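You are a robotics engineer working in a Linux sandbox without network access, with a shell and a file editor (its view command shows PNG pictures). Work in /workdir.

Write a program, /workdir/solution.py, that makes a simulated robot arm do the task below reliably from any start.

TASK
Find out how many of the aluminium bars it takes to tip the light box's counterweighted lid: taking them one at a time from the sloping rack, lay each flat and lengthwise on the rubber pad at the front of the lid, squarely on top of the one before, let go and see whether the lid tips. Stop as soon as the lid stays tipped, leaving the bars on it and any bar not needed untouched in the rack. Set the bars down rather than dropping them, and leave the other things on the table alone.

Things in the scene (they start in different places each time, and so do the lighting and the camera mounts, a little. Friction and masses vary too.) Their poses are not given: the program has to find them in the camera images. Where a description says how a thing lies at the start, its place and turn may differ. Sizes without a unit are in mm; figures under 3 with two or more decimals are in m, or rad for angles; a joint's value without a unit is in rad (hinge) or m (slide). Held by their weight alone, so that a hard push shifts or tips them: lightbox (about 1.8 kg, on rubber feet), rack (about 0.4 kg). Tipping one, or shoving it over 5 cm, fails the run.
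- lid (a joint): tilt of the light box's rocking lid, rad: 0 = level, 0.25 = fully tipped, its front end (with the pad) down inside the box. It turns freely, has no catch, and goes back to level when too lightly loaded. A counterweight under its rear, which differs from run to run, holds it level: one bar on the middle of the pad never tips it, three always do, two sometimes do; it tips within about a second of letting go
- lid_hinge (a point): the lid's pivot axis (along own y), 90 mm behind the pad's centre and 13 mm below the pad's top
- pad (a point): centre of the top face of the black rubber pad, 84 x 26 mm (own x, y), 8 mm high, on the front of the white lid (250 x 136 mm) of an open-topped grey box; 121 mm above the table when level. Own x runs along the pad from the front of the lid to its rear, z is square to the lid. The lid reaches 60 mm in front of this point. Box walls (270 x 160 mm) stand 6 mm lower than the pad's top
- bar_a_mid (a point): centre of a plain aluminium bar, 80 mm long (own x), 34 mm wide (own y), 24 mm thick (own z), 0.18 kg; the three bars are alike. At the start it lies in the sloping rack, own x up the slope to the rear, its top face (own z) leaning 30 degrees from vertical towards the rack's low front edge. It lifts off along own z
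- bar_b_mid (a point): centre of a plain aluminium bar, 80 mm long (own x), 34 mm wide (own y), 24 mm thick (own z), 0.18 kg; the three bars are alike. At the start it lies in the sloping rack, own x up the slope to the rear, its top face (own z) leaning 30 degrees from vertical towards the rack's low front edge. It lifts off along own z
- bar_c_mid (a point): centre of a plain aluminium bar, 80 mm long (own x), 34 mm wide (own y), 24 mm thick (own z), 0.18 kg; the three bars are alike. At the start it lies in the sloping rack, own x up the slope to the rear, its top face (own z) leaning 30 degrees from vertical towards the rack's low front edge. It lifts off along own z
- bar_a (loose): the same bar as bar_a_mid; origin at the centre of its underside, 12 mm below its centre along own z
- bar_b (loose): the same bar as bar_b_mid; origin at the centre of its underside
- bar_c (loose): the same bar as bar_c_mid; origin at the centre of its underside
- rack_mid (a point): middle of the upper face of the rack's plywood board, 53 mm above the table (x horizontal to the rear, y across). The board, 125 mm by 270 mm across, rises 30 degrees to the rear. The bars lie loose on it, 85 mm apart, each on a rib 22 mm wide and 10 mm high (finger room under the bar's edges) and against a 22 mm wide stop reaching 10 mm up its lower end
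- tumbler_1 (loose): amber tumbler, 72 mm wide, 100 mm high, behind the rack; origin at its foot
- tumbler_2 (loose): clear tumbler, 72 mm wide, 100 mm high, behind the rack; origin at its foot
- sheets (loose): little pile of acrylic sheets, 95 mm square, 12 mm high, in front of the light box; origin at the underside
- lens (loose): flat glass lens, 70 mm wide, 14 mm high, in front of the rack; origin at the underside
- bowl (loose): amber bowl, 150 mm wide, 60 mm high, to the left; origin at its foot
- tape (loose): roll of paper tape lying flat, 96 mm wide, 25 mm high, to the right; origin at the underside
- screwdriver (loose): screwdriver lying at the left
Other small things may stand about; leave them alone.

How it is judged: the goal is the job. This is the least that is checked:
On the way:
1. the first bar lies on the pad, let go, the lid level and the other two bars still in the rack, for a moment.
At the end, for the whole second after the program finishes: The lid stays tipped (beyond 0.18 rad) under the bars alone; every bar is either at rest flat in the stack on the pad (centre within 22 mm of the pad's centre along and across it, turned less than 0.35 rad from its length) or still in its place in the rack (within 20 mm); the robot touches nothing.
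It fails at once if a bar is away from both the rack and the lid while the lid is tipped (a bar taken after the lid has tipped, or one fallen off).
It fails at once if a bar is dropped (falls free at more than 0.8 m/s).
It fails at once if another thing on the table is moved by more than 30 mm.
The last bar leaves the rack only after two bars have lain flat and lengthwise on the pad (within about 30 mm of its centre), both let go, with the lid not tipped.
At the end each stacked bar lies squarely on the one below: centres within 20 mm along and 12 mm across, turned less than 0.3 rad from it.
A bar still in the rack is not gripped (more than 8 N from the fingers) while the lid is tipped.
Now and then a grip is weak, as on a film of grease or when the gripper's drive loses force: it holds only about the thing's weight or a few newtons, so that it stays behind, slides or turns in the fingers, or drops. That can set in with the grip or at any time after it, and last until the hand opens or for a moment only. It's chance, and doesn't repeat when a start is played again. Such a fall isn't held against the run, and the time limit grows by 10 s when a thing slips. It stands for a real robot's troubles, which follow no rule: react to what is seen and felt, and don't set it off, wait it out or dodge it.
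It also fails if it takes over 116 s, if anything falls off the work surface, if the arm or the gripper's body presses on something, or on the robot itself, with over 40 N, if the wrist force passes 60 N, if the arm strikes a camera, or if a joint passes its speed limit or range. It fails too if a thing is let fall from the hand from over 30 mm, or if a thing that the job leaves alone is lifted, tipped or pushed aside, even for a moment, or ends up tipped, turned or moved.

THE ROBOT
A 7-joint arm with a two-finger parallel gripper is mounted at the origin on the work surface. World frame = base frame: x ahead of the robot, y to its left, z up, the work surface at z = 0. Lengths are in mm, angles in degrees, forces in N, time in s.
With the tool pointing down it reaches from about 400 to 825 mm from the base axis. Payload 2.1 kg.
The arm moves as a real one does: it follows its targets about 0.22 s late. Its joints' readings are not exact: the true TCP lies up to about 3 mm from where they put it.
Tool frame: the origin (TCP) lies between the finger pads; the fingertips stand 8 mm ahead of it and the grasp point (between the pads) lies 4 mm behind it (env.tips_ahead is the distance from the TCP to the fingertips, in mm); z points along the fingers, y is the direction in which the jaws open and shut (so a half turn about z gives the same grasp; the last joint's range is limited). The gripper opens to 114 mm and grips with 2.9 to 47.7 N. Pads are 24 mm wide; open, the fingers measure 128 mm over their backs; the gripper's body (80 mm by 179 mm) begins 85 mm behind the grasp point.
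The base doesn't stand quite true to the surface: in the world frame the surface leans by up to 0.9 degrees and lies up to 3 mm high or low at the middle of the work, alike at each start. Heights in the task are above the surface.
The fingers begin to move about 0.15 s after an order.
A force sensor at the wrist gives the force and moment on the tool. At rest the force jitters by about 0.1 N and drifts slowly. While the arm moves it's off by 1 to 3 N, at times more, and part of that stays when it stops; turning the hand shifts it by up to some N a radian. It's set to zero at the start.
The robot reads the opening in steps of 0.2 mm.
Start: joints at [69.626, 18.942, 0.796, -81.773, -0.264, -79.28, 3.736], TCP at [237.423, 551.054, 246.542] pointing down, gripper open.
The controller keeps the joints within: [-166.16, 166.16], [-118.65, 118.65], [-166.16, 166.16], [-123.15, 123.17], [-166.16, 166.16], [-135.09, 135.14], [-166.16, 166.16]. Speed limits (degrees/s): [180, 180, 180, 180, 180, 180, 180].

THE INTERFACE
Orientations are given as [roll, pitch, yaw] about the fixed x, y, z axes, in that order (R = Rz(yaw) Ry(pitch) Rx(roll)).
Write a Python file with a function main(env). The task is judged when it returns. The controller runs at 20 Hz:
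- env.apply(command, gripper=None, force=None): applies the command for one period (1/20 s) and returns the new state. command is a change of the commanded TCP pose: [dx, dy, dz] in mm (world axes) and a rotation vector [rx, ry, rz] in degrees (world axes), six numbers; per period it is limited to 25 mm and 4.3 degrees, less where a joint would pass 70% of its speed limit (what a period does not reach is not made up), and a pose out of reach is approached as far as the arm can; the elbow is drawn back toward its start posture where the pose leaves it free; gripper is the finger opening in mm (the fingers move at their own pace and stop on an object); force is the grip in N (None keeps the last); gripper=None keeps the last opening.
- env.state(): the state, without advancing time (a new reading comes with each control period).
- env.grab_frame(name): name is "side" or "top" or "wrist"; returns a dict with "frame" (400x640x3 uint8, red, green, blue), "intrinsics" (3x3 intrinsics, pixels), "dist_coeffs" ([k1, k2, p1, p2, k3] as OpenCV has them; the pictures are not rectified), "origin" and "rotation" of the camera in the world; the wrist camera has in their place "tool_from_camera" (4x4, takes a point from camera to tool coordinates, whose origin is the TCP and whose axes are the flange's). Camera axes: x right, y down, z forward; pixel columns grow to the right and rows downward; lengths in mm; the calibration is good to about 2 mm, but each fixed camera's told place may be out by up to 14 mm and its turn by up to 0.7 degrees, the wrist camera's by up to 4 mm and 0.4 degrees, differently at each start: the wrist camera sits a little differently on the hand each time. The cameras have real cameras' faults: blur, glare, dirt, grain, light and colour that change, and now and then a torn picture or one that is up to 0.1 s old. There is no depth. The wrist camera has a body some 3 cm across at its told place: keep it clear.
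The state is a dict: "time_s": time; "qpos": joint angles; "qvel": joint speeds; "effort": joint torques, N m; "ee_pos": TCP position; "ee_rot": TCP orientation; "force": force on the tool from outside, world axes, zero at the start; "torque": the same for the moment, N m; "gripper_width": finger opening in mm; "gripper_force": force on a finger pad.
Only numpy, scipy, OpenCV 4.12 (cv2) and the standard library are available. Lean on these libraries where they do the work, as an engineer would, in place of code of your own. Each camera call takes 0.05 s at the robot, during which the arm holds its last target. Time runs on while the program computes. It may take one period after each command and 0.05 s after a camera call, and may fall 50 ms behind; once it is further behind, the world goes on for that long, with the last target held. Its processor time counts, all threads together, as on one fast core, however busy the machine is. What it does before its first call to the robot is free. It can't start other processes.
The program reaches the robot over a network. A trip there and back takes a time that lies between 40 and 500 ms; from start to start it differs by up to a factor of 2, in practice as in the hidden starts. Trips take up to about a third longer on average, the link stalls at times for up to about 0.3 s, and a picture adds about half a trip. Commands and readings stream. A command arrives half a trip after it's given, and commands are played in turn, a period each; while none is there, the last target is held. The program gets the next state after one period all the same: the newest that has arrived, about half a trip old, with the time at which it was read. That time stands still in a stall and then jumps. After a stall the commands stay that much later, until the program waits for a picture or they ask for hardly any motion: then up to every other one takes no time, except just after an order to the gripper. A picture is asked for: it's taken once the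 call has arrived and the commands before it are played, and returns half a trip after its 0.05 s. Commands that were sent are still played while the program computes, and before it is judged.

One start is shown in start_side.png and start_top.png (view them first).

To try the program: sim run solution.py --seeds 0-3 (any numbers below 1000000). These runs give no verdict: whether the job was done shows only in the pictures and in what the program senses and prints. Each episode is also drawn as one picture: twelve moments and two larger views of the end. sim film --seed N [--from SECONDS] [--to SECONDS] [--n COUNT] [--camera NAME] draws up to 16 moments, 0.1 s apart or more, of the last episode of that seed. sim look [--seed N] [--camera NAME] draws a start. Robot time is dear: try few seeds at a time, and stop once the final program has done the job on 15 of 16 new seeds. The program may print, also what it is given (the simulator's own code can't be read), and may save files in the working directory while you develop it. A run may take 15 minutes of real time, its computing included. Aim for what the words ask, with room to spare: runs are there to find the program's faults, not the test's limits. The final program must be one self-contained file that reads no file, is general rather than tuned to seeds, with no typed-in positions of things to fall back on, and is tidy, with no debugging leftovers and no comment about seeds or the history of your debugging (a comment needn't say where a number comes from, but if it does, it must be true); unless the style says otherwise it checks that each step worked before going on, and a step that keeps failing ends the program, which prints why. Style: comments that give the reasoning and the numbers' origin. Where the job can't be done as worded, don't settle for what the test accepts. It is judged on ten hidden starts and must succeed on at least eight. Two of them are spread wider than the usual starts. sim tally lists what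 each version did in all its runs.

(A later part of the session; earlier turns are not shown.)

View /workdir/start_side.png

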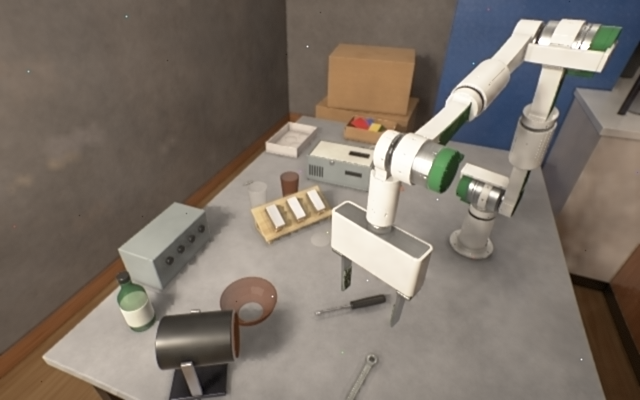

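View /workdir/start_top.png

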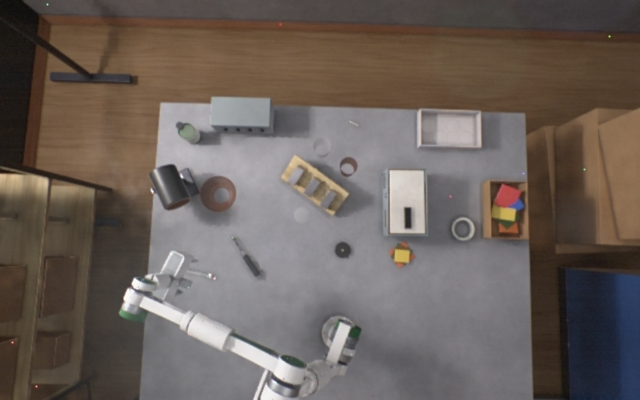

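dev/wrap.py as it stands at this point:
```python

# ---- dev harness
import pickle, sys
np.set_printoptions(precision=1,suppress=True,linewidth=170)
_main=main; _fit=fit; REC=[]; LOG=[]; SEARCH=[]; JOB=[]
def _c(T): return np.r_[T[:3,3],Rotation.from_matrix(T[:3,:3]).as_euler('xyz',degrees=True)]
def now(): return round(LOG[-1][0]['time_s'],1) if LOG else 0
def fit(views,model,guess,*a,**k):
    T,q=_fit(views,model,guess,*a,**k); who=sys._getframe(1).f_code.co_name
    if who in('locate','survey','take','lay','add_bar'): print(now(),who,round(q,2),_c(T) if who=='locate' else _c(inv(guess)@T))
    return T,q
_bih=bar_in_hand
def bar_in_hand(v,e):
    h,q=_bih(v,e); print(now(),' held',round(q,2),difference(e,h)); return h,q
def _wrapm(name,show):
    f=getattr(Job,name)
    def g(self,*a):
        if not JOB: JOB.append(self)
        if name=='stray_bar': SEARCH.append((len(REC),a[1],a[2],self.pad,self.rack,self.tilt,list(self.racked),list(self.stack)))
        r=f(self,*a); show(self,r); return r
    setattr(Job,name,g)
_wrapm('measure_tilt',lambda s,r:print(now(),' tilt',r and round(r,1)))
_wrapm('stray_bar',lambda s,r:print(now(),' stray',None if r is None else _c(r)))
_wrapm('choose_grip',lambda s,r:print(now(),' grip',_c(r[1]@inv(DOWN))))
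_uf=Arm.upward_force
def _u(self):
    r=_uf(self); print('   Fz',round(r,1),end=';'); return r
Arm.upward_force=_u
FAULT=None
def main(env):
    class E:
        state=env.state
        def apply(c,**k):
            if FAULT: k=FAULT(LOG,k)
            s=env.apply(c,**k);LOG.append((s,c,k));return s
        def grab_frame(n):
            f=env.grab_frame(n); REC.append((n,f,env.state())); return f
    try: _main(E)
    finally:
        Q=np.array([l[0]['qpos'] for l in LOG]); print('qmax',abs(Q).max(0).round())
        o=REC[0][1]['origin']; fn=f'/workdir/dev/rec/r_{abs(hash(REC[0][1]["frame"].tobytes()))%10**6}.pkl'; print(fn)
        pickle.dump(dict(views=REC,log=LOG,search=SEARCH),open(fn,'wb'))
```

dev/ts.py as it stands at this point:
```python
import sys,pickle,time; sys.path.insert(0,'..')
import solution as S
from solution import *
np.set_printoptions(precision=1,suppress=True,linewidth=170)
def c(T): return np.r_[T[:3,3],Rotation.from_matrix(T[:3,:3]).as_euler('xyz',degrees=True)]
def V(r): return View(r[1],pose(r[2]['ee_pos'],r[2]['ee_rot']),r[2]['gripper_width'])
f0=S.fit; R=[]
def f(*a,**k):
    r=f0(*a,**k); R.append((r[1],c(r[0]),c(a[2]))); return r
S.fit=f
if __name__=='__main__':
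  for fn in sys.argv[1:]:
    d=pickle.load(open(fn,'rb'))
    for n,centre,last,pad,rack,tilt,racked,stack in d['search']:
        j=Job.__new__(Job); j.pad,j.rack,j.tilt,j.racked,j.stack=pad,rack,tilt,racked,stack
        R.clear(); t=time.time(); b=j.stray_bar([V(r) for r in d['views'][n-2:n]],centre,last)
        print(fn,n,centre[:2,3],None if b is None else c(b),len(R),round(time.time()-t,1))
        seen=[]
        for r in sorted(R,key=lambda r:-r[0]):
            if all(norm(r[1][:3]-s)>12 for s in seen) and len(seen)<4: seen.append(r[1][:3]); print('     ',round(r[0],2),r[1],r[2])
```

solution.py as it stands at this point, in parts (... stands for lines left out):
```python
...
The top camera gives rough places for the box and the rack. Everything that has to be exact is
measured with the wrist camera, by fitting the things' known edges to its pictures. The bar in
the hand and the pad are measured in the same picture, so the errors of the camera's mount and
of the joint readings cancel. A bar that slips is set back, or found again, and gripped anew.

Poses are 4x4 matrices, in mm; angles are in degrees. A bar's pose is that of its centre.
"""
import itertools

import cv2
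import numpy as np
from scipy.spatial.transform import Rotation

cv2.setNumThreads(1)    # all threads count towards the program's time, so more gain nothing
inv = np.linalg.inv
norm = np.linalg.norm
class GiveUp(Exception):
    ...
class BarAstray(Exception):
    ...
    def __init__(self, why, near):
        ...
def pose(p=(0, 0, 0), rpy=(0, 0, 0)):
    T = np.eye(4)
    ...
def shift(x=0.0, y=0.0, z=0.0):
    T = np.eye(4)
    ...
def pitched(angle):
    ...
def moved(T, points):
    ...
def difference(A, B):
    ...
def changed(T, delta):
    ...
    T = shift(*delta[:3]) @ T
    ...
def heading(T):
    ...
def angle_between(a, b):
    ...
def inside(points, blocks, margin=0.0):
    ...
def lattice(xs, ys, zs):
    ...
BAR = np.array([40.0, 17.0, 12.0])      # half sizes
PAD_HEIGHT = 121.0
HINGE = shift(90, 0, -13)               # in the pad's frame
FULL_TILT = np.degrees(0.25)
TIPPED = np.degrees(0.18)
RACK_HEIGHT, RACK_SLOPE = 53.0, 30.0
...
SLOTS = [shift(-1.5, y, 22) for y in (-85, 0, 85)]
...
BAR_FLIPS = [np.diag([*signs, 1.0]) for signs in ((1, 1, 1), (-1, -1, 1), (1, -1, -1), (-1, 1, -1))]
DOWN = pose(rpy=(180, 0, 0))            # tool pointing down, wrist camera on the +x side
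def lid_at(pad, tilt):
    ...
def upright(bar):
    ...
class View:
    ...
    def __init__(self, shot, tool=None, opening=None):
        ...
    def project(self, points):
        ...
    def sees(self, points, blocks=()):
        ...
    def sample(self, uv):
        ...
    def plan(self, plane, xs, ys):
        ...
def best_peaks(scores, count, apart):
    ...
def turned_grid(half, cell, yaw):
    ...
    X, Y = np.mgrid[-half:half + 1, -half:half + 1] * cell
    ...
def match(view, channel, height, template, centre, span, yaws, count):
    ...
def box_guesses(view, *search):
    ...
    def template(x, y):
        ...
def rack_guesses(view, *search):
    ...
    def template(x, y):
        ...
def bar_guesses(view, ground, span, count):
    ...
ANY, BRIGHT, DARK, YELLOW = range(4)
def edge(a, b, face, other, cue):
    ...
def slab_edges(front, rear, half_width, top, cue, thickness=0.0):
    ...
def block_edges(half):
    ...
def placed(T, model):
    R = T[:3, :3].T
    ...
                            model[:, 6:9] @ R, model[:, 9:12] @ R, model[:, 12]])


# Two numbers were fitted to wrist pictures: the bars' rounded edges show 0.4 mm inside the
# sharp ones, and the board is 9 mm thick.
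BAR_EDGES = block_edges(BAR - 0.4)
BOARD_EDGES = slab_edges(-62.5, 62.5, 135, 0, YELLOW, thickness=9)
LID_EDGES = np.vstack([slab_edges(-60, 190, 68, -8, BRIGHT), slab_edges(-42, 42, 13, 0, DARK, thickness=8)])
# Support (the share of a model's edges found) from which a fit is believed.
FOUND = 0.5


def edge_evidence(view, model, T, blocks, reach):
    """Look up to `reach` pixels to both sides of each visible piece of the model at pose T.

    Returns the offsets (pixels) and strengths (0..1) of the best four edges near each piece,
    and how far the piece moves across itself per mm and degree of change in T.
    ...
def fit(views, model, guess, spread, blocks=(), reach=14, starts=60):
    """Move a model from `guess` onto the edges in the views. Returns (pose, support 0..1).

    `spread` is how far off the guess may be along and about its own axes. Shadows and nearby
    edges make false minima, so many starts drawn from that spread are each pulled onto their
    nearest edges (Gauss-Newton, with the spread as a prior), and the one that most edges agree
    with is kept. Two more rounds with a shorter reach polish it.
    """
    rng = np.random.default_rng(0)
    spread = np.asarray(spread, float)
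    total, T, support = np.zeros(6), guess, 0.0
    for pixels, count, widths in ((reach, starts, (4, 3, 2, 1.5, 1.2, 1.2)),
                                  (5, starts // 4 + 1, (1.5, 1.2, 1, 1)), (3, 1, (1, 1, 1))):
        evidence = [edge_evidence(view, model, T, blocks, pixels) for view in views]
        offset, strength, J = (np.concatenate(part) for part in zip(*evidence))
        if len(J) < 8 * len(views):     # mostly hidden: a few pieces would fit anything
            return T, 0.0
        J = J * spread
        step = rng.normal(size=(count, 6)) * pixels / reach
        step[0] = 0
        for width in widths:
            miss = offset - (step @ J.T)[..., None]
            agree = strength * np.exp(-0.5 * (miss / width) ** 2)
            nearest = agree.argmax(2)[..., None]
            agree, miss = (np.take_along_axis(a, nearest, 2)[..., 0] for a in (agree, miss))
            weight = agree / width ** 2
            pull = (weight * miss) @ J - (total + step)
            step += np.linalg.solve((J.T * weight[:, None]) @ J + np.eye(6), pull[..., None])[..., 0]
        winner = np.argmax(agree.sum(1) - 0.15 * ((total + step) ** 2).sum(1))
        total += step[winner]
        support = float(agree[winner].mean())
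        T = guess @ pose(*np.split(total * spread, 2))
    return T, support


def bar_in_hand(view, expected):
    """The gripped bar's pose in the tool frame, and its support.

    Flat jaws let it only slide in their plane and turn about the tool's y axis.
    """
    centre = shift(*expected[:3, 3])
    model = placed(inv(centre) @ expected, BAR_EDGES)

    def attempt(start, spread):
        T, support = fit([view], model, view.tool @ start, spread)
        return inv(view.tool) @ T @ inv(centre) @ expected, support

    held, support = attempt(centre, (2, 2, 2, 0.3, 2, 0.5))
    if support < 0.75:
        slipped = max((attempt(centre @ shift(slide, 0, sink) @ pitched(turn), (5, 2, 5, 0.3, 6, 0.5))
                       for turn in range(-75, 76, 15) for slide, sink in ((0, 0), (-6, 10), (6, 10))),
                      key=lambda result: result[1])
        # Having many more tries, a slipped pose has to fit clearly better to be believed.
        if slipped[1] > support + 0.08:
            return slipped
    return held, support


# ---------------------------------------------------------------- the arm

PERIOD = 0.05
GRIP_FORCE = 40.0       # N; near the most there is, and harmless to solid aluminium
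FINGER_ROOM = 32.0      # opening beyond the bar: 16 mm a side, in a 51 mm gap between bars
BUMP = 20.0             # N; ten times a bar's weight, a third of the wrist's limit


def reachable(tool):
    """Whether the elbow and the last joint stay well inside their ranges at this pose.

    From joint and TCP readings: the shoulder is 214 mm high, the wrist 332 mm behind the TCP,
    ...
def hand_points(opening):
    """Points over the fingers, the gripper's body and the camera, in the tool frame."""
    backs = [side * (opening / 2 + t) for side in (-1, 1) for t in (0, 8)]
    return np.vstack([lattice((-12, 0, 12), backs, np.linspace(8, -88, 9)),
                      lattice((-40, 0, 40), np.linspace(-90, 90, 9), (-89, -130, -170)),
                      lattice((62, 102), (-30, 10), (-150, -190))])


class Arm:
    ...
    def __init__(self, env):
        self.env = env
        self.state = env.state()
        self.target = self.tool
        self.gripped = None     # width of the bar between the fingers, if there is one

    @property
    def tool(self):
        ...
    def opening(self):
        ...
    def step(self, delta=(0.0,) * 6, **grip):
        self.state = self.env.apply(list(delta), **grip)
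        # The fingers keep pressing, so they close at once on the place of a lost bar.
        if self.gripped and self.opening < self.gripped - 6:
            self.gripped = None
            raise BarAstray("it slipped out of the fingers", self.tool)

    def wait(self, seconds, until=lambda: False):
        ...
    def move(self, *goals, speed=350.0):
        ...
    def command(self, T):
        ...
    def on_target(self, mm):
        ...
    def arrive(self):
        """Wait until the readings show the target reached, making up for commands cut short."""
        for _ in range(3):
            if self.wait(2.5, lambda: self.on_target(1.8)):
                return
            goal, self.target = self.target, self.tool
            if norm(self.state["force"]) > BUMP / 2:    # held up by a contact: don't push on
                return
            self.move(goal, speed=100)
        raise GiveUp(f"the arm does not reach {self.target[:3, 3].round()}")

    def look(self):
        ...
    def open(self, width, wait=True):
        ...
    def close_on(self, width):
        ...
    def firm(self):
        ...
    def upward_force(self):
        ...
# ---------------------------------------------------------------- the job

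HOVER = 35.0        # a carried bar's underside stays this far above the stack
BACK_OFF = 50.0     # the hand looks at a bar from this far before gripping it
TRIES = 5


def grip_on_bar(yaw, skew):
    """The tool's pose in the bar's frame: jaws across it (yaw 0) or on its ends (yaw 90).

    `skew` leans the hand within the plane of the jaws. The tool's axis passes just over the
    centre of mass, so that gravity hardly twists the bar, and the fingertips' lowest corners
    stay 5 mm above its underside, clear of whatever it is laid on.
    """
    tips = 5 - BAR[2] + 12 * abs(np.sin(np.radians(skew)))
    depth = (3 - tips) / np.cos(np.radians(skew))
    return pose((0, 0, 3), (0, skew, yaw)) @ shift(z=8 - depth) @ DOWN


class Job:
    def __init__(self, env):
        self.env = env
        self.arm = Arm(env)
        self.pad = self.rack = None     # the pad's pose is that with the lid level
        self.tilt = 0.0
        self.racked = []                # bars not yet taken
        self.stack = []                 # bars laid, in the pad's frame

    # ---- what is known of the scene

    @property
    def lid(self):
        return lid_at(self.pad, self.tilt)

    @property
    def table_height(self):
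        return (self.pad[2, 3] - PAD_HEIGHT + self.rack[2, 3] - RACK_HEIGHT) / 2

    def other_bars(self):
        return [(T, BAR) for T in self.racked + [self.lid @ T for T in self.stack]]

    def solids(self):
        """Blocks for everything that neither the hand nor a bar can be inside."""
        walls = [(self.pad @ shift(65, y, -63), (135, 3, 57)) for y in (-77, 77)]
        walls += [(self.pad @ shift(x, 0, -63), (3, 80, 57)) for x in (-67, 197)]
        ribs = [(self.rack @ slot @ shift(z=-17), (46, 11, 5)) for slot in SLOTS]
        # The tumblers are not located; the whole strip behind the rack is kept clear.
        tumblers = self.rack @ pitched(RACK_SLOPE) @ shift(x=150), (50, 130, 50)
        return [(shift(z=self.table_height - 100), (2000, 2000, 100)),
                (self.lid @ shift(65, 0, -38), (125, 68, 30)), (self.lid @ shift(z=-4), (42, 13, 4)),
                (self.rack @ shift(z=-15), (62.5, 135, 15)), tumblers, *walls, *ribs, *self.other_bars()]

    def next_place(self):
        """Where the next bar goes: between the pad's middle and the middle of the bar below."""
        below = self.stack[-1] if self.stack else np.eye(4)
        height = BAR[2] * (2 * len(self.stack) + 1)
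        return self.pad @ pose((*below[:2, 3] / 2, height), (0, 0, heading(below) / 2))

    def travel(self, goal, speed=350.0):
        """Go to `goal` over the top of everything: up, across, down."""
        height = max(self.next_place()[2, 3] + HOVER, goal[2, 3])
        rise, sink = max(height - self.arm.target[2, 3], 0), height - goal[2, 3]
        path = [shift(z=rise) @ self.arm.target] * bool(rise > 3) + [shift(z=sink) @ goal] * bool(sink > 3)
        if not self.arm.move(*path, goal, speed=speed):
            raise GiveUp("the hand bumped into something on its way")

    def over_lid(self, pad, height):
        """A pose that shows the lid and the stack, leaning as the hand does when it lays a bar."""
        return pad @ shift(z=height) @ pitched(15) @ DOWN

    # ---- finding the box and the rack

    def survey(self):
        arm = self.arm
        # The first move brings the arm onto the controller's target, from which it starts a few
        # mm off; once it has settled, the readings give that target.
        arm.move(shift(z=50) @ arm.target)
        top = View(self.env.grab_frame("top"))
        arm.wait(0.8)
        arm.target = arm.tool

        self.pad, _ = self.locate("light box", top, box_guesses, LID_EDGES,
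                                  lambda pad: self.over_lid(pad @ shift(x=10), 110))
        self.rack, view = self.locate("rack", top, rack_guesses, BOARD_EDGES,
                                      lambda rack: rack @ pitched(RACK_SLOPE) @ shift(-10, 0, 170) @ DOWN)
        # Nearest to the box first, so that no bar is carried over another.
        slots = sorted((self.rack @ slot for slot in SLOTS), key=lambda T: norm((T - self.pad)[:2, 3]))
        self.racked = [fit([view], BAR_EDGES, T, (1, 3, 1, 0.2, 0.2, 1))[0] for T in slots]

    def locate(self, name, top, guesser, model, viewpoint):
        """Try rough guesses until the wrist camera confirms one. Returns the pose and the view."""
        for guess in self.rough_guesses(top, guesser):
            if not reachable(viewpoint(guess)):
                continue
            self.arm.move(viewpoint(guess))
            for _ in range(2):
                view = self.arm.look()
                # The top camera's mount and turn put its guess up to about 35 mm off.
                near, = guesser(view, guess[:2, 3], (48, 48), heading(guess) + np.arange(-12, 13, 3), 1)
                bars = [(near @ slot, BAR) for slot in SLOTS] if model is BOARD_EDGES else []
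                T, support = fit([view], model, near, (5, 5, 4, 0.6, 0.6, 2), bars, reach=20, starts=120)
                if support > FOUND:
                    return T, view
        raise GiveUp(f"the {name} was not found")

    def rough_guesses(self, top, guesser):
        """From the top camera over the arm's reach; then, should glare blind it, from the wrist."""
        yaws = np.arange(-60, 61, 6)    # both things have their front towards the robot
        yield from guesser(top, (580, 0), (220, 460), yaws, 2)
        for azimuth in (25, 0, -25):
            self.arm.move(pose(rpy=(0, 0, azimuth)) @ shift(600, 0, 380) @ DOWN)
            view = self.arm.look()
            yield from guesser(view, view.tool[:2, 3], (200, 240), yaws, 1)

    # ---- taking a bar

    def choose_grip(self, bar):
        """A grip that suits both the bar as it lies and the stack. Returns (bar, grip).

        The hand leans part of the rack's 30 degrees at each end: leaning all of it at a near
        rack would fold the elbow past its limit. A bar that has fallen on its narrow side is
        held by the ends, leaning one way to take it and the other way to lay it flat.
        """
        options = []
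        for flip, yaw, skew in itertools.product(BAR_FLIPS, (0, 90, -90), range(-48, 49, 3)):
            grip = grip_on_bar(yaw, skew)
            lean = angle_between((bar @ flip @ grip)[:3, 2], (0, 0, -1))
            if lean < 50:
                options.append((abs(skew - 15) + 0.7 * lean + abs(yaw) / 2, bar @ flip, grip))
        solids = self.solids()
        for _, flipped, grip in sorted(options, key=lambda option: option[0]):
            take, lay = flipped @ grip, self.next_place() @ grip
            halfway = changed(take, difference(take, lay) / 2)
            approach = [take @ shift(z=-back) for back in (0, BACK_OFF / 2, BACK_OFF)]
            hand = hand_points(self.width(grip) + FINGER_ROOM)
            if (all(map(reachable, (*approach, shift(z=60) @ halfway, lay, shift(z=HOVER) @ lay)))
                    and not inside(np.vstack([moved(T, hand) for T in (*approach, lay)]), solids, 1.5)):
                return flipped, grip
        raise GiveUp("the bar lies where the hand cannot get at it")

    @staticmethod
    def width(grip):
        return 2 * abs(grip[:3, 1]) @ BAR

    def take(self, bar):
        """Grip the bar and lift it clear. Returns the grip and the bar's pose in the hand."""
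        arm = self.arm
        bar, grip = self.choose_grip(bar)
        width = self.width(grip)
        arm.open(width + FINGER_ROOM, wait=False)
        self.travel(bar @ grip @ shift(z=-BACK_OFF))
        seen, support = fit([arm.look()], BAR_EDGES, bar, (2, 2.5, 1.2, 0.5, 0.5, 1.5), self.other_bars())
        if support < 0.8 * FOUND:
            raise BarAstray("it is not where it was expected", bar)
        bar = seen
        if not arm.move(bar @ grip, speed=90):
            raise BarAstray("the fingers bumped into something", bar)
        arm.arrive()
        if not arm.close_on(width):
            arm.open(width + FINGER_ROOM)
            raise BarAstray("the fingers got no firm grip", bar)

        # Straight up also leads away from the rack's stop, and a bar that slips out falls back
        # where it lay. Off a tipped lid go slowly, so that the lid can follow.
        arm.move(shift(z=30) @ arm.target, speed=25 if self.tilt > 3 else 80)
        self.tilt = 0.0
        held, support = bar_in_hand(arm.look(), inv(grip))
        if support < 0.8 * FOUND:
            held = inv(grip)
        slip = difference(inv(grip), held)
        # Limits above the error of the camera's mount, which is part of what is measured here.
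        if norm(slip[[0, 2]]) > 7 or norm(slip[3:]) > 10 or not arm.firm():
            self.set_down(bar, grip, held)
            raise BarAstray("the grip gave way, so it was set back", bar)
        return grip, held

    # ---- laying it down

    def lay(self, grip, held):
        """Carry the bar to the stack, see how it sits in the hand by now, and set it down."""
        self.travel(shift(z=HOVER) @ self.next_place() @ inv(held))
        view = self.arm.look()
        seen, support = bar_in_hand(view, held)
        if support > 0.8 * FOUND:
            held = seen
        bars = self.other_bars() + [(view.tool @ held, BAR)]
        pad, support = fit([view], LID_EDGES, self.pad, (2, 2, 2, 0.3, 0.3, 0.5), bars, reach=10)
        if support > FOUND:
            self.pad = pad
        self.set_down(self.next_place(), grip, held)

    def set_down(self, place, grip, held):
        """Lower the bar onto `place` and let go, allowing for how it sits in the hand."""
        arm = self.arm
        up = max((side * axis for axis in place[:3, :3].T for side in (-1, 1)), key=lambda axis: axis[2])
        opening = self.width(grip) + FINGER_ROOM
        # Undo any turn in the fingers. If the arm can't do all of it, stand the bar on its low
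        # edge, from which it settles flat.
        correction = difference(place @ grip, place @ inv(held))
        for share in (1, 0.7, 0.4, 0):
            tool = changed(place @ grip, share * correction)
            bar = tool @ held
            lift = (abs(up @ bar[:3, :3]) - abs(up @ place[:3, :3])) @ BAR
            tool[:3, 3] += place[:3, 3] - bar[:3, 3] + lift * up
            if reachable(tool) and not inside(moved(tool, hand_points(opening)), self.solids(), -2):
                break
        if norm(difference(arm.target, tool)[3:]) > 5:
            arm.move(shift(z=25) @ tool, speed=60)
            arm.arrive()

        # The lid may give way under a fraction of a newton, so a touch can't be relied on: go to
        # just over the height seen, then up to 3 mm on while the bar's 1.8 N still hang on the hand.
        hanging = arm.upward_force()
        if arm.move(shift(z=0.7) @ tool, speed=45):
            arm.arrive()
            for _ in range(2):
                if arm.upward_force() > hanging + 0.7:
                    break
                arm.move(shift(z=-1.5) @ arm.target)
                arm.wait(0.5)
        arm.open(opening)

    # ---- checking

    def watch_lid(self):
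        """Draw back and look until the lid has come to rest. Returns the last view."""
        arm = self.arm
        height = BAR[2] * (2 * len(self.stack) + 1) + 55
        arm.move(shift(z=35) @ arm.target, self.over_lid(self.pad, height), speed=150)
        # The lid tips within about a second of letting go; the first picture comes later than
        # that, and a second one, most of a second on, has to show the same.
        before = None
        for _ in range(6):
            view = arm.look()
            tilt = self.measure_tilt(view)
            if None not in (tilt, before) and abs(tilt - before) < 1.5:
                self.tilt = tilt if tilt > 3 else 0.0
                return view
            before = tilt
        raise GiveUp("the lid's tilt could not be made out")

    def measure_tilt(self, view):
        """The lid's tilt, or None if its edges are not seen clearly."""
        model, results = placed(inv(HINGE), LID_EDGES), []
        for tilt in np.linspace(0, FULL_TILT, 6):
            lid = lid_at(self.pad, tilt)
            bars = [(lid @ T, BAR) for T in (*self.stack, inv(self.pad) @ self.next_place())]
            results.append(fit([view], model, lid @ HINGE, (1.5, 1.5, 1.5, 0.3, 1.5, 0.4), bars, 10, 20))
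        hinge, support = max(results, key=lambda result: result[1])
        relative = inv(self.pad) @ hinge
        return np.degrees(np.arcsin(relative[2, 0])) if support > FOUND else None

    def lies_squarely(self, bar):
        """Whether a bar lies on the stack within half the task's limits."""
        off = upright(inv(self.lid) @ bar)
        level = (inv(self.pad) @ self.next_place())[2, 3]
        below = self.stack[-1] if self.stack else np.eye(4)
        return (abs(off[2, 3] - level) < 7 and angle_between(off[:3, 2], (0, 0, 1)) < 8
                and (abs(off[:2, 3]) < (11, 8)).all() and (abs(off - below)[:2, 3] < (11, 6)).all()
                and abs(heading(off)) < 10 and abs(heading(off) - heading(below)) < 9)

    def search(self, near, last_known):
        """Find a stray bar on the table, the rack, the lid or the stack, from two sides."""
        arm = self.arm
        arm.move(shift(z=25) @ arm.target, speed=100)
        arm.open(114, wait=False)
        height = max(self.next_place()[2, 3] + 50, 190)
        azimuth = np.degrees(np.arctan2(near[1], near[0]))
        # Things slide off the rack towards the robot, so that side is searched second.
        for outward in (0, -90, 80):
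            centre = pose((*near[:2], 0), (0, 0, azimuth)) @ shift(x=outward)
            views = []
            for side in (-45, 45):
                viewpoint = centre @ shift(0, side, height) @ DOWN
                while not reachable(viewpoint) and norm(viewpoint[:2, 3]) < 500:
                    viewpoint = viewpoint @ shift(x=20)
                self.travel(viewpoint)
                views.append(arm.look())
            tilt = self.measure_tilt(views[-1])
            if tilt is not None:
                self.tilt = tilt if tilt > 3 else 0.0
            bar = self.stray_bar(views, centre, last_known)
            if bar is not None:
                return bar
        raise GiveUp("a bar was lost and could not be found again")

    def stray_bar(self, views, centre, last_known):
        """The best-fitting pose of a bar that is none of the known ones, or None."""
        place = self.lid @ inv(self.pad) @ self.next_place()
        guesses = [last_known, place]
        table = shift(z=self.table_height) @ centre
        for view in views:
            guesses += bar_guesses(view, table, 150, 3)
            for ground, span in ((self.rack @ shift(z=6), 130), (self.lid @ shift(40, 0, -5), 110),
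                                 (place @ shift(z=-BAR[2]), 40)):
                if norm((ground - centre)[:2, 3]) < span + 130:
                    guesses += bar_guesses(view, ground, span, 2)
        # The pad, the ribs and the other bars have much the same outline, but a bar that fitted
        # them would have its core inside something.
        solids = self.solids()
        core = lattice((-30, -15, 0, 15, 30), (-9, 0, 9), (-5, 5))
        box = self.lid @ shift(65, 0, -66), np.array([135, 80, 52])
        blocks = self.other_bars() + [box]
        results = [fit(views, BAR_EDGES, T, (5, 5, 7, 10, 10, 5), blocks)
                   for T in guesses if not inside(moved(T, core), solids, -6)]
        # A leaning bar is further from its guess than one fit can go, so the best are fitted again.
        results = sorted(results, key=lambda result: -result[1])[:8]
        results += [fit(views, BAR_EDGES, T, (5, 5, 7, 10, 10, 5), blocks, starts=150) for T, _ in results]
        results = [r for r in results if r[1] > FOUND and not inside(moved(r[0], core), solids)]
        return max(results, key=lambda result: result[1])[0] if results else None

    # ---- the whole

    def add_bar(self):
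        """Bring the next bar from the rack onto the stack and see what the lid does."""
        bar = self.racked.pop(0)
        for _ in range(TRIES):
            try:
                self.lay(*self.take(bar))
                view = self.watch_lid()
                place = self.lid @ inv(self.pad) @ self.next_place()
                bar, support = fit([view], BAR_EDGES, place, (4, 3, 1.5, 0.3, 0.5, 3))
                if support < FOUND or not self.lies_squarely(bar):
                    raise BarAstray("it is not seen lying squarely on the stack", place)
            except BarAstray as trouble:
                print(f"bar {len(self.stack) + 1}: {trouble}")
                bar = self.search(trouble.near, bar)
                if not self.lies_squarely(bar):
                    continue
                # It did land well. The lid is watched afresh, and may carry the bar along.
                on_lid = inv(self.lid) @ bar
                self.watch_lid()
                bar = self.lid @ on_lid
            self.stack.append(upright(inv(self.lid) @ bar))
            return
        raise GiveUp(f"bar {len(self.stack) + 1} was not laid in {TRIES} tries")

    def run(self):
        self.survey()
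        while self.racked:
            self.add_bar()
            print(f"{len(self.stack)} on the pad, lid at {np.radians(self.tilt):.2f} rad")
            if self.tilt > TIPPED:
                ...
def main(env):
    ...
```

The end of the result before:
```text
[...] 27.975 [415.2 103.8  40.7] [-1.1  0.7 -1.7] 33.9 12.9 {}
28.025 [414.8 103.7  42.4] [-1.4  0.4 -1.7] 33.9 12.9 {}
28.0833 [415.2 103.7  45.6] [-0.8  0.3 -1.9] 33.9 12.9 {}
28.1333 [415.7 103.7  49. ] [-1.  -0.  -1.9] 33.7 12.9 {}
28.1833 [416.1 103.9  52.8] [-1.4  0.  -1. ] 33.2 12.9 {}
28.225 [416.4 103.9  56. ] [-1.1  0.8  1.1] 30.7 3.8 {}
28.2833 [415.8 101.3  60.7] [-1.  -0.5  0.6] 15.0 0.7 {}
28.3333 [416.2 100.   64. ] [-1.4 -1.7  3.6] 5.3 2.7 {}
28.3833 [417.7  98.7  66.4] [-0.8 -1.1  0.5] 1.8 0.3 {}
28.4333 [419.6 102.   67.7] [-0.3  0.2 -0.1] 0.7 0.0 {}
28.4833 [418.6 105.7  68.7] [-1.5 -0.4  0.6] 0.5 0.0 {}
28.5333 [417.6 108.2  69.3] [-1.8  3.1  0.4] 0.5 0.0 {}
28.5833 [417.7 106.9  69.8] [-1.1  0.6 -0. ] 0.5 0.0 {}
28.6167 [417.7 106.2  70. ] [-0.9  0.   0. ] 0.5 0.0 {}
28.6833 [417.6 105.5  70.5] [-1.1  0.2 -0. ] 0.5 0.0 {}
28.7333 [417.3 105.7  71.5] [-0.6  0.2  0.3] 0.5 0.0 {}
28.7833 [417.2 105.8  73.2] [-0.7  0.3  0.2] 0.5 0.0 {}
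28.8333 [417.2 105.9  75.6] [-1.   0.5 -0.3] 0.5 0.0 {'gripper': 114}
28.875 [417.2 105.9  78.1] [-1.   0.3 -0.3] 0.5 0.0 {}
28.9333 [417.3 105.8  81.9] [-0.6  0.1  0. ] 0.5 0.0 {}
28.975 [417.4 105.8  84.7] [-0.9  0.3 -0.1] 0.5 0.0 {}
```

```bash
cd /workdir; python3 - <<'E'
s=open('solution.py').read()
def R(a,b):
    global s
    assert s.count(a)==1,(s.count(a),a); s=s.replace(a,b)
R('import itertools\n','import collections\nimport itertools\n')
R('''LID_EDGES = np.vstack([slab_edges(-60, 190, 68, -8, BRIGHT), slab_edges(-42, 42, 13, 0, DARK, thickness=8)])
''','''PAD_EDGES = slab_edges(-42, 42, 13, 0, DARK, thickness=8)
LID_EDGES = np.vstack([slab_edges(-60, 190, 68, -8, BRIGHT), PAD_EDGES])
''')
R('''        offset, strength, J = (np.concatenate(part) for part in zip(*evidence))
        if len(J) < 8 * len(views):     # mostly hidden: a few pieces would fit anything
            return T, 0.0
''','''        if min(len(part[0]) for part in evidence) < 8:      # so few pieces would fit anything
            return T, 0.0
        offset, strength, J = (np.concatenate(part) for part in zip(*evidence))
''')
R('''FINGER_ROOM = 32.0      # opening beyond the bar: 16 mm a side, in a 51 mm gap between bars
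''','')
R('''    """Points over the fingers, the gripper's body and the camera, in the tool frame."""
    backs = [side * (opening / 2 + t) for side in (-1, 1) for t in (0, 8)]
    return np.vstack([lattice((-12, 0, 12), backs, np.linspace(8, -88, 9)),
''','''    """Points over the fingers, the gripper's body and the camera, in the tool frame.

    The 7 mm fingers are taken 4 mm thicker on each side, for the error of the camera's mount.
    """
    across = [side * (opening / 2 + t) for side in (-1, 1) for t in (-4, 3.5, 11)]
    return np.vstack([lattice((-12, 0, 12), across, np.linspace(8, -88, 13)),
''')
R('''        self.gripped = None     # width of the bar between the fingers, if there is one
''','''        self.gripped = None     # width of the bar between the fingers, if there is one
        self.trail = collections.deque(maxlen=5)    # the last quarter second of TCP positions
''')
R('''        # The fingers keep pressing, so they close at once on the place of a lost bar.
        if self.gripped and self.opening < self.gripped - 6:
            self.gripped = None
            raise BarAstray("it slipped out of the fingers", self.tool)
''','''        self.trail.append(self.state["ee_pos"])
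        # The fingers keep pressing, so they close on the place of a bar that fell a moment ago.
        if self.gripped and self.opening < self.gripped - 6:
            self.gripped = None
            raise BarAstray("it slipped out of the fingers", shift(*self.trail[0]))
''')
a=s.index('def grip_on_bar'); b=s.index('class Job:')
s=s[:a]+'''class Grip:
    """A way to hold a bar: jaws across it (yaw 0) or on its ends (yaw 90 or -90).

    `skew` leans the hand within the plane of the jaws. The tool's axis passes just over the
    centre of mass, so that gravity hardly twists the bar, and the fingertips' lowest corners stay
    `clearance` above its underside. Open, the fingers stand `room` from each side of the bar.
    """

    def __init__(self, yaw, skew, clearance, room):
        tips = clearance - BAR[2] + 12 * abs(np.sin(np.radians(skew)))      # pads are 24 mm wide
        depth = (3 - tips) / np.cos(np.radians(skew))
        self.tool = pose((0, 0, 3), (0, skew, yaw)) @ shift(z=8 - depth) @ DOWN     # in the bar's frame
        self.width = 2 * BAR[0 if yaw else 1]
        self.opening = self.width + 2 * room


'''+s[b:]
R('''        ribs = [(self.rack @ slot @ shift(z=-17), (46, 11, 5)) for slot in SLOTS]
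''','''        ribs = [(self.rack @ slot @ shift(z=-17), (46, 11, 5)) for slot in SLOTS]
        ribs += [(self.rack @ slot @ shift(-47, 0, -12), (7, 11, 10)) for slot in SLOTS]    # the stops
''')
a=s.index('        options = []\n'); b=s.index('    def take(')
s=s[:a]+'''        options = []
        for flip, yaw, skew in itertools.product(BAR_FLIPS, (0, 90, -90), range(-48, 49, 3)):
            lean = angle_between((bar @ flip @ pose(rpy=(0, skew, yaw)))[:3, 2], (0, 0, 1))
            if lean < 50:
                cost = abs(skew - 15) + 0.7 * lean + abs(yaw) / 2
                # Best is a deep grip from wide open (16 mm a side, in the 51 mm between bars);
                # a shallower or narrower one fits into tighter places.
                options += [(cost + 3 * clearance - room, flip, (yaw, skew, clearance, room))
                            for clearance in (5, 8) for room in (16, 9)]
        # The table does not give way like the lid and the rack, so it gets a wider berth.
        solids = self.solids() + [(shift(z=self.table_height), (2000, 2000, 5))]
        for _, flip, choice in sorted(options, key=lambda option: option[0]):
            grip = Grip(*choice)
            take, lay = bar @ flip @ grip.tool, self.next_place() @ grip.tool
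            halfway = changed(take, difference(take, lay) / 2)
            above = take @ shift(z=-BACK_OFF)
            if all(map(reachable, (take, above, shift(z=60) @ halfway, lay, shift(z=HOVER) @ lay))):
                hand = hand_points(grip.opening)
                if not inside(np.vstack([moved(T, hand) for T in (take, above, lay)]), solids, 1.5):
                    return bar @ flip, grip
        raise GiveUp("the bar lies where the hand cannot get at it")

'''+s[b:]
a=s.index('    def take('); b=s.index('    # ---- laying it down')
s=s[:a]+'''    def take(self, bar, stray):
        """Grip the bar and lift it clear. Returns the grip and the bar's pose in the hand."""
        arm = self.arm
        bar, grip = self.choose_grip(bar)
        arm.open(grip.opening, wait=False)
        self.travel(bar @ grip.tool @ shift(z=-BACK_OFF))
        # In its slot the rack fixes the bar's height and slope; elsewhere only pictures do.
        spread = (3, 3, 3, 2, 2, 2) if stray else (2, 2.5, 1.2, 0.5, 0.5, 1.5)
        seen, support = fit([arm.look()], BAR_EDGES, bar, spread, self.other_bars())
        if support < EXPECTED:
            raise BarAstray("it is not where it was expected", bar)
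        bar = shift(z=max(0, -self.gap_to_table(seen))) @ seen
        if not arm.move(bar @ grip.tool, speed=45 if stray else 90):
            raise BarAstray("the fingers bumped into something", bar)
        arm.arrive()
        if not arm.close_on(grip.width):
            arm.open(grip.opening)
            raise BarAstray("the fingers got no firm grip", bar)

        # Straight up also leads away from the rack's stop, and a bar that slips out falls back
        # where it lay. Off a tipped lid go slowly, so that the lid can follow.
        arm.move(shift(z=30) @ arm.target, speed=25 if self.tilt else 80)
        self.tilt = 0.0
        held = bar_in_hand(arm.look(), inv(grip.tool))
        slip = difference(inv(grip.tool), held)
        # Limits above the error of the camera's mount, which is part of what is measured here.
        if norm(slip[[0, 2]]) > 7 or norm(slip[3:]) > 10 or not arm.firm():
            self.set_down(bar, grip, held)
            raise BarAstray("the grip gave way, so it was set back", bar)
        return grip, held

'''+s[b:]
R('''        seen, support = bar_in_hand(view, held)
        if support > 0.8 * FOUND:
            held = seen
''','''        change = difference(held, bar_in_hand(view, held))
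        # A small change is the scatter of two measurements of one pose; a large one is a slip.
        held = changed(held, change / 2 if norm(change) < 4 else change)
''')
R('''    """The gripped bar's pose in the tool frame, and its support.

    Flat jaws let it only slide in their plane and turn about the tool's y axis.
''','''    """The gripped bar's pose in the tool frame; `expected` if the picture shows no better.

    Flat jaws let it only slide in their plane and turn about the tool's y axis.
''')
R('''            return slipped
    return held, support
''','''            held, support = slipped
    return held if support > EXPECTED else expected
''')
R("attempt(centre, (2, 2, 2, 0.3, 2, 0.5))","attempt(centre, (2, 2.5, 2, 0.3, 2, 0.5))")
R('''# Support (the share of a model's edges found) from which a fit is believed.
FOUND = 0.5
''','''# Support is the share of a model's edges found. In wrist pictures true fits mostly have 0.7 or
# more. Less will do to confirm a thing that is expected than to pick one out in a search.
EXPECTED, FOUND, CERTAIN = 0.4, 0.5, 0.65
''')
R('''        opening = self.width(grip) + FINGER_ROOM
''','''        planned = place @ grip.tool
''')
R("difference(place @ grip, place @ inv(held))","difference(planned, place @ inv(held))")
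R("changed(place @ grip, share","changed(planned, share")
R("hand_points(opening)), self.solids(), -2)","hand_points(grip.opening)), self.solids(), -2)")
R("        arm.open(opening)\n","        arm.open(grip.opening)\n")
R("""then up to 3 mm on while the bar's 1.8 N still hang on the hand.""","""then a little further while the bar's 1.8 N still hang on the hand.""")
R("""            for _ in range(2):
                if arm.upward_force()""","""            for _ in range(3):
                if arm.upward_force()""")
R('''    def other_bars(self):''','''    def gap_to_table(self, bar):
        return bar[2, 3] - abs(bar[2, :3]) @ BAR - self.table_height

    def other_bars(self):''')
a=s.index('    def search('); b=s.index('    # ---- the whole')
s=s[:a]+'''    def search(self, near, last_known):
        """Find a stray bar on the table, the rack, the lid or the stack, from two sides."""
        arm = self.arm
        arm.move(shift(z=25) @ arm.target, speed=100)
        arm.open(114, wait=False)
        height = max(self.next_place()[2, 3] + 50, 190)
        azimuth = np.degrees(np.arctan2(near[1], near[0]))
        best, best_support = None, FOUND
        # Things slide off the rack towards the robot, so that side is searched second.
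        for outward, across in ((0, 0), (-100, 0), (0, 130), (0, -130), (100, 0)):
            centre = pose((*near[:2], 0), (0, 0, azimuth)) @ shift(outward, across)
            views = []
            for side in (-40, 40):
                # 30 mm back, as the fingers hide the near part of the picture.
                viewpoint = centre @ shift(-30, side, height) @ DOWN
                viewpoint = viewpoint @ shift(x=max(0, 400 - norm(viewpoint[:2, 3])))
                if reachable(viewpoint):
                    self.travel(viewpoint)
                    views.append(arm.look())
            if len(views) == 2:
                self.update_scene(views)
                bar, support = self.stray_bar(views, centre, last_known)
                if support > best_support:
                    best, best_support = bar, support
            if best_support > CERTAIN:
                break
        if best is None:
            raise GiveUp("a bar was lost and could not be found again")
        return best

    def update_scene(self, views):
        """A falling bar may have tipped the lid or nudged the rack."""
        tilt = self.measure_tilt(views[-1])
        if tilt is not None:
            self.tilt = tilt
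        rack, support = fit(views, BOARD_EDGES, self.rack, (4, 4, 1, 0.2, 0.2, 2), self.other_bars())
        if support > CERTAIN:
            self.racked = [rack @ inv(self.rack) @ T for T in self.racked]
            self.rack = rack

    def stray_bar(self, views, centre, last_known):
        """The best-fitting (pose, support) of a bar that is none of the known ones."""
        place = self.lid @ inv(self.pad) @ self.next_place()
        guesses = [last_known, place]
        for view in views:
            guesses += bar_guesses(view, shift(z=self.table_height) @ centre, 170, 3)
            for ground, span in ((self.rack @ shift(z=6), 130), (self.lid @ shift(40, 0, -5), 110),
                                 (place @ shift(z=-BAR[2]), 40)):
                if norm((ground - centre)[:2, 3]) < span + 130:
                    guesses += bar_guesses(view, ground, span, 2)

        # The ribs, the other bars and the pad have much the same outline as the stray bar. They
        # are ruled out because a bar that fitted them would have its core inside something, or
        # would hide a pad that is in fact seen whole.
        taken = self.solids()
        if not self.stack and any(
                fit([view], PAD_EDGES, self.lid, (2, 2, 2, 0.3, 1, 0.5))[1] > 0.8 for view in views):
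            taken.append((self.lid, (42, 17, 40)))
        core = lattice((-30, -15, 0, 15, 30), (-9, 0, 9), (-5, 5))
        blocks = self.other_bars() + [(self.lid @ shift(65, 0, -66), np.array([135, 80, 52]))]

        def refine(guess, starts):
            bar, support = fit(views, BAR_EDGES, guess, (5, 5, 7, 10, 10, 5), blocks, starts=starts)
            # Depth from two views is only good to some mm; a bar that near the table is on it.
            gap = self.gap_to_table(bar)
            if -12 < gap < 6:
                ray = (views[0].T + views[1].T)[:3, 3] / 2 - bar[:3, 3]
                bar = shift(*(-gap / ray[2] * ray)) @ bar
            return bar, 0.0 if inside(moved(bar, core), taken) else support

        results = [refine(T, 60) for T in guesses if not inside(moved(T, core), taken, -6)]
        # A leaning bar is further from its guess than one fit can go, so the best are fitted again.
        results = sorted(results, key=lambda result: -result[1])[:8]
        results += [refine(T, 150) for T, _ in results]
        return max(results, key=lambda result: result[1], default=(None, 0.0))

'''+s[b:]
R("                self.tilt = tilt if tilt > 3 else 0.0\n                return view","                self.tilt = tilt\n                return view")
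R('''        relative = inv(self.pad) @ hinge
        return np.degrees(np.arcsin(relative[2, 0])) if support > FOUND else None
''','''        if support < FOUND:
            return None
        tilt = np.degrees(np.arcsin((inv(self.pad) @ hinge)[2, 0]))
        return tilt if tilt > 1.2 else 0.0      # level, within the scatter of the fit
''')
R('''        for _ in range(TRIES):
            try:
                self.lay(*self.take(bar))''','''        for attempt in range(TRIES):
            try:
                self.lay(*self.take(bar, stray=attempt > 0))''')
open('solution.py','w').write(s)
w=open('dev/wrap.py').read()
w=w.replace("""    h,q=_bih(v,e); print(now(),' held',round(q,2),difference(e,h)); return h,q""","""    h=_bih(v,e); print(now(),' held',difference(e,h)); return h""")
w=w.replace("None if r is None else _c(r)))","round(r[1],2),None if r[0] is None else _c(r[0])))").replace("_c(r[1]@inv(DOWN))","_c(r[1].tool@inv(DOWN)),r[1].opening")
open('dev/wrap.py','w').write(w)
t=open('dev/ts.py').read().replace("None if b is None else c(b)","round(b[1],2),None if b[0] is None else c(b[0])").replace("len(seen)<4","len(seen)<0")
open('dev/ts.py','w').write(t)
E
cd dev; python3 ts.py rec/r_929050.pkl rec/r_376236.pkl
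cat > tg.py <<'E'
from ts import *
d=pickle.load(open('rec/r_376236.pkl','rb'))
n,centre,last,pad,rack,tilt,racked,stack=d['search'][0]
j=Job.__new__(Job); j.pad,j.rack,j.tilt,j.racked,j.stack=pad,rack,tilt,racked,stack
for b in [pose((418.3,104.2,34),(-3,29,-171)),pose((550,0,21),(90,0,0)),pose((550,0,21),(90,0,70)),pose((550,0,44),(0,90,20)),pose((450,-50,16),(0,0,80)),pad@pose((0,100,-109)),pad@pose((0,125,-109)),pad@pose((0,140,-109),(0,0,90)),pad@pose((0,40,4)),pad@pose((0,40,9),(90,0,0))]:
    t=time.time()
    try: B,g=j.choose_grip(b); print(c(b),c(g.tool@inv(DOWN)),g.opening,round(time.time()-t,2))
    except GiveUp as e: print(c(b),e,round(time.time()-t,2))
# nominal reach over a wide spread of layouts
rng=np.random.default_rng(0);bad=0;sk=[]
for i in range(300):
    sg=rng.choice((-1,1)); j.pad=pose((rng.uniform(410,680),sg*rng.uniform(60,400),121),(0,0,rng.uniform(-25,25))); j.rack=pose((rng.uniform(400,700),-sg*rng.uniform(90,360),53),(0,-30,rng.uniform(-45,45)))
    if abs(j.pad[1,3]-j.rack[1,3])<260: continue
    for k in range(3):
        sl=sorted((j.rack@s for s in SLOTS),key=lambda T:norm((T-j.pad)[:2,3])); j.racked=sl[k+1:]; j.stack=[shift(z=12+24*m) for m in range(k)]
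        try: B,g=j.choose_grip(sl[k]); sk.append((round(c(g.tool@inv(DOWN))[4]),g.opening))
        except GiveUp: print('bad',k,c(j.pad),c(j.rack))
import collections;print(sorted(collections.Counter(sk).items()))
E
python3 tg.py
```

```text
rec/r_929050.pkl 7 [562.6 135.3] 0.71 [581.1  46.9  16.2   0.4  -0.2 129.8] 32 0.6
rec/r_929050.pkl 10 [543.7 304.4] 0.38 [513.8 291.  132.2   0.6   4.  -13.9] 32 0.6
rec/r_929050.pkl 12 [465.2 260.5] 0.49 [526.2 351.2 132.1   2.2  -0.7 167.1] 29 0.6
rec/r_929050.pkl 15 [535.8 310.6] 0.42 [512.8 291.9 133.9  -1.1   8.  -14.2] 32 0.7
rec/r_929050.pkl 17 [457.9 265.5] 0.4 [481.4 240.9 131.3  90.6   1.  -12.8] 30 0.7
rec/r_929050.pkl 20 [524.  325.9] 0.42 [527.  376.3 123.6   0.5  -0.2 -12.7] 27 0.7
rec/r_929050.pkl 22 [447.6 278.4] 0.5 [487.3 243.  127.8 -10.    1.3 -13.1] 32 0.8
rec/r_929050.pkl 25 [521.9 326.6] 0.43 [517.8 290.1 132.4  -4.9   3.5 -13.4] 26 0.6
rec/r_376236.pkl 7 [468.8  47.6] 0.84 [ 418.6  104.1   34.8   -3.1   29.1 -171. ] 26 0.6
rec/r_376236.pkl 10 [415.8 101.3] 0.69 [ 413.2  106.    33.9   -1.8   27.8 -169.3] 23 0.5
rec/r_376236.pkl 19 [ 509.9 -298.4] 0.86 [ 502.9 -151.4   15.4   -0.3    0.1   -2. ] 35 0.7
[ 418.3  104.2   34.    -3.    29.  -171. ] the bar lies where the hand cannot get at it 0.11
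[550.   0.  21.  90.   0.   0.] [ 0.   4.1  7.1 -0.  45.  90. ] 112.0 0.01
[550.   0.  21.  90.   0.  70.] [ -0.    4.1   7.1  -0.  -45.  -90. ] 112.0 0.02
[550.   0.  44. -20.  90.   0.] the bar lies where the hand cannot get at it 0.02
[450. -50.  16.   0.   0.  80.] [ 1.   0.   6.8  0.  15.   0. ] 66.0 0.02
[ 521.3 -232.    16.6    0.1    0.3   -4.2] [ 0.   1.   6.8  0.  15.  90. ] 112.0 0.07
[ 523.1 -207.1   16.6    0.1    0.3   -4.2] [ 0.   1.   6.8  0.  15.  90. ] 112.0 0.07
[ 524.2 -192.1   16.7    0.3   -0.1   85.8] [ 1.   0.   6.8  0.  15.   0. ] 66.0 0.03
[ 517.5 -292.1  129.5    0.1    0.3   -4.2] [ 0.   0.2  3.8  0.  15.  90. ] 112.0 0.05
[ 517.5 -292.1  134.5   90.1    0.3   -4.2] [  0.   -3.6   7.    0.   42.  -90. ] 112.0 0.01
bad 0 [646.3 380.2 121.    0.    0.  -11.9] [ 403.6 -220.4   53.    -0.   -30.   -28.6]
bad 1 [646.3 380.2 121.    0.    0.  -11.9] [ 403.6 -220.4   53.    -0.   -30.   -28.6]
bad 2 [646.3 380.2 121.    0.    0.  -11.9] [ 403.6 -220.4   53.    -0.   -30.   -28.6]
bad 0 [ 669.8 -216.   121.     0.     0.    22.5] [409.2 107.8  53.   -0.  -30.  -42.5]
bad 0 [656.3 380.4 121.    0.    0.   15.1] [ 436.7 -123.6   53.     0.   -30.    10.5]
bad 1 [656.3 380.4 121.    0.    0.   15.1] [ 436.7 -123.6   53.     0.   -30.    10.5]
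bad 2 [656.3 380.4 121.    0.    0.   15.1] [ 436.7 -123.6   53.     0.   -30.    10.5]
bad 0 [ 643.7 -313.   121.     0.     0.   -15. ] [425.4 136.3  53.    0.  -30.   -0.5]
bad 1 [ 643.7 -313.   121.     0.     0.   -15. ] [425.4 136.3  53.    0.  -30.   -0.5]
bad 0 [676.9 298.6 121.    0.    0.   20.3] [ 404.  -253.    53.    -0.   -30.   -36.2]
bad 1 [676.9 298.6 121.    0.    0.   20.3] [ 404.  -253.    53.    -0.   -30.   -36.2]
bad 2 [676.9 298.6 121.    0.    0.   20.3] [ 404.  -253.    53.    -0.   -30.   -36.2]
bad 0 [586.6 217.  121.    0.    0.    3.3] [ 408.2 -154.8   53.     0.   -30.    42.7]
bad 0 [653.9 364.1 121.    0.    0.   18.6] [ 483.6 -199.7   53.    -0.   -30.     0.7]
bad 0 [ 642.2 -302.7  121.     0.     0.   -17.6] [433.1 136.8  53.    0.  -30.   -8.1]
bad 1 [ 642.2 -302.7  121.     0.     0.   -17.6] [433.1 136.8  53.    0.  -30.   -8.1]
bad 0 [652.2 321.3 121.    0.    0.   19.3] [ 490.7 -104.    53.     0.   -30.    36.7]
bad 0 [566.2 361.1 121.    0.    0.    9.6] [ 427.4 -222.5   53.     0.   -30.    40.5]
bad 0 [635.1 171.6 121.    0.    0.   -1.1] [ 408.2 -129.7   53.     0.   -30.    28.3]
bad 0 [637.4 210.8 121.    0.    0.   -3.3] [ 409.3 -148.8   53.     0.   -30.    19.3]
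[((12, np.float64(66.0)), 1), ((15, np.float64(66.0)), 707), ((18, np.float64(66.0)), 34), ((21, np.float64(66.0)), 22), ((24, np.float64(66.0)), 25), ((27, np.float64(66.0)), 9), ((30, np.float64(66.0)), 16), ((33, np.float64(66.0)), 10), ((36, np.float64(66.0)), 8), ((39, np.float64(66.0)), 1), ((42, np.float64(66.0)), 1), ((45, np.float64(66.0)), 3), ((48, np.float64(66.0)), 1)]
<sys>:0: UserWarning: Gimbal lock detected. Setting third angle to zero since it is not possible to uniquely determine all angles.
```

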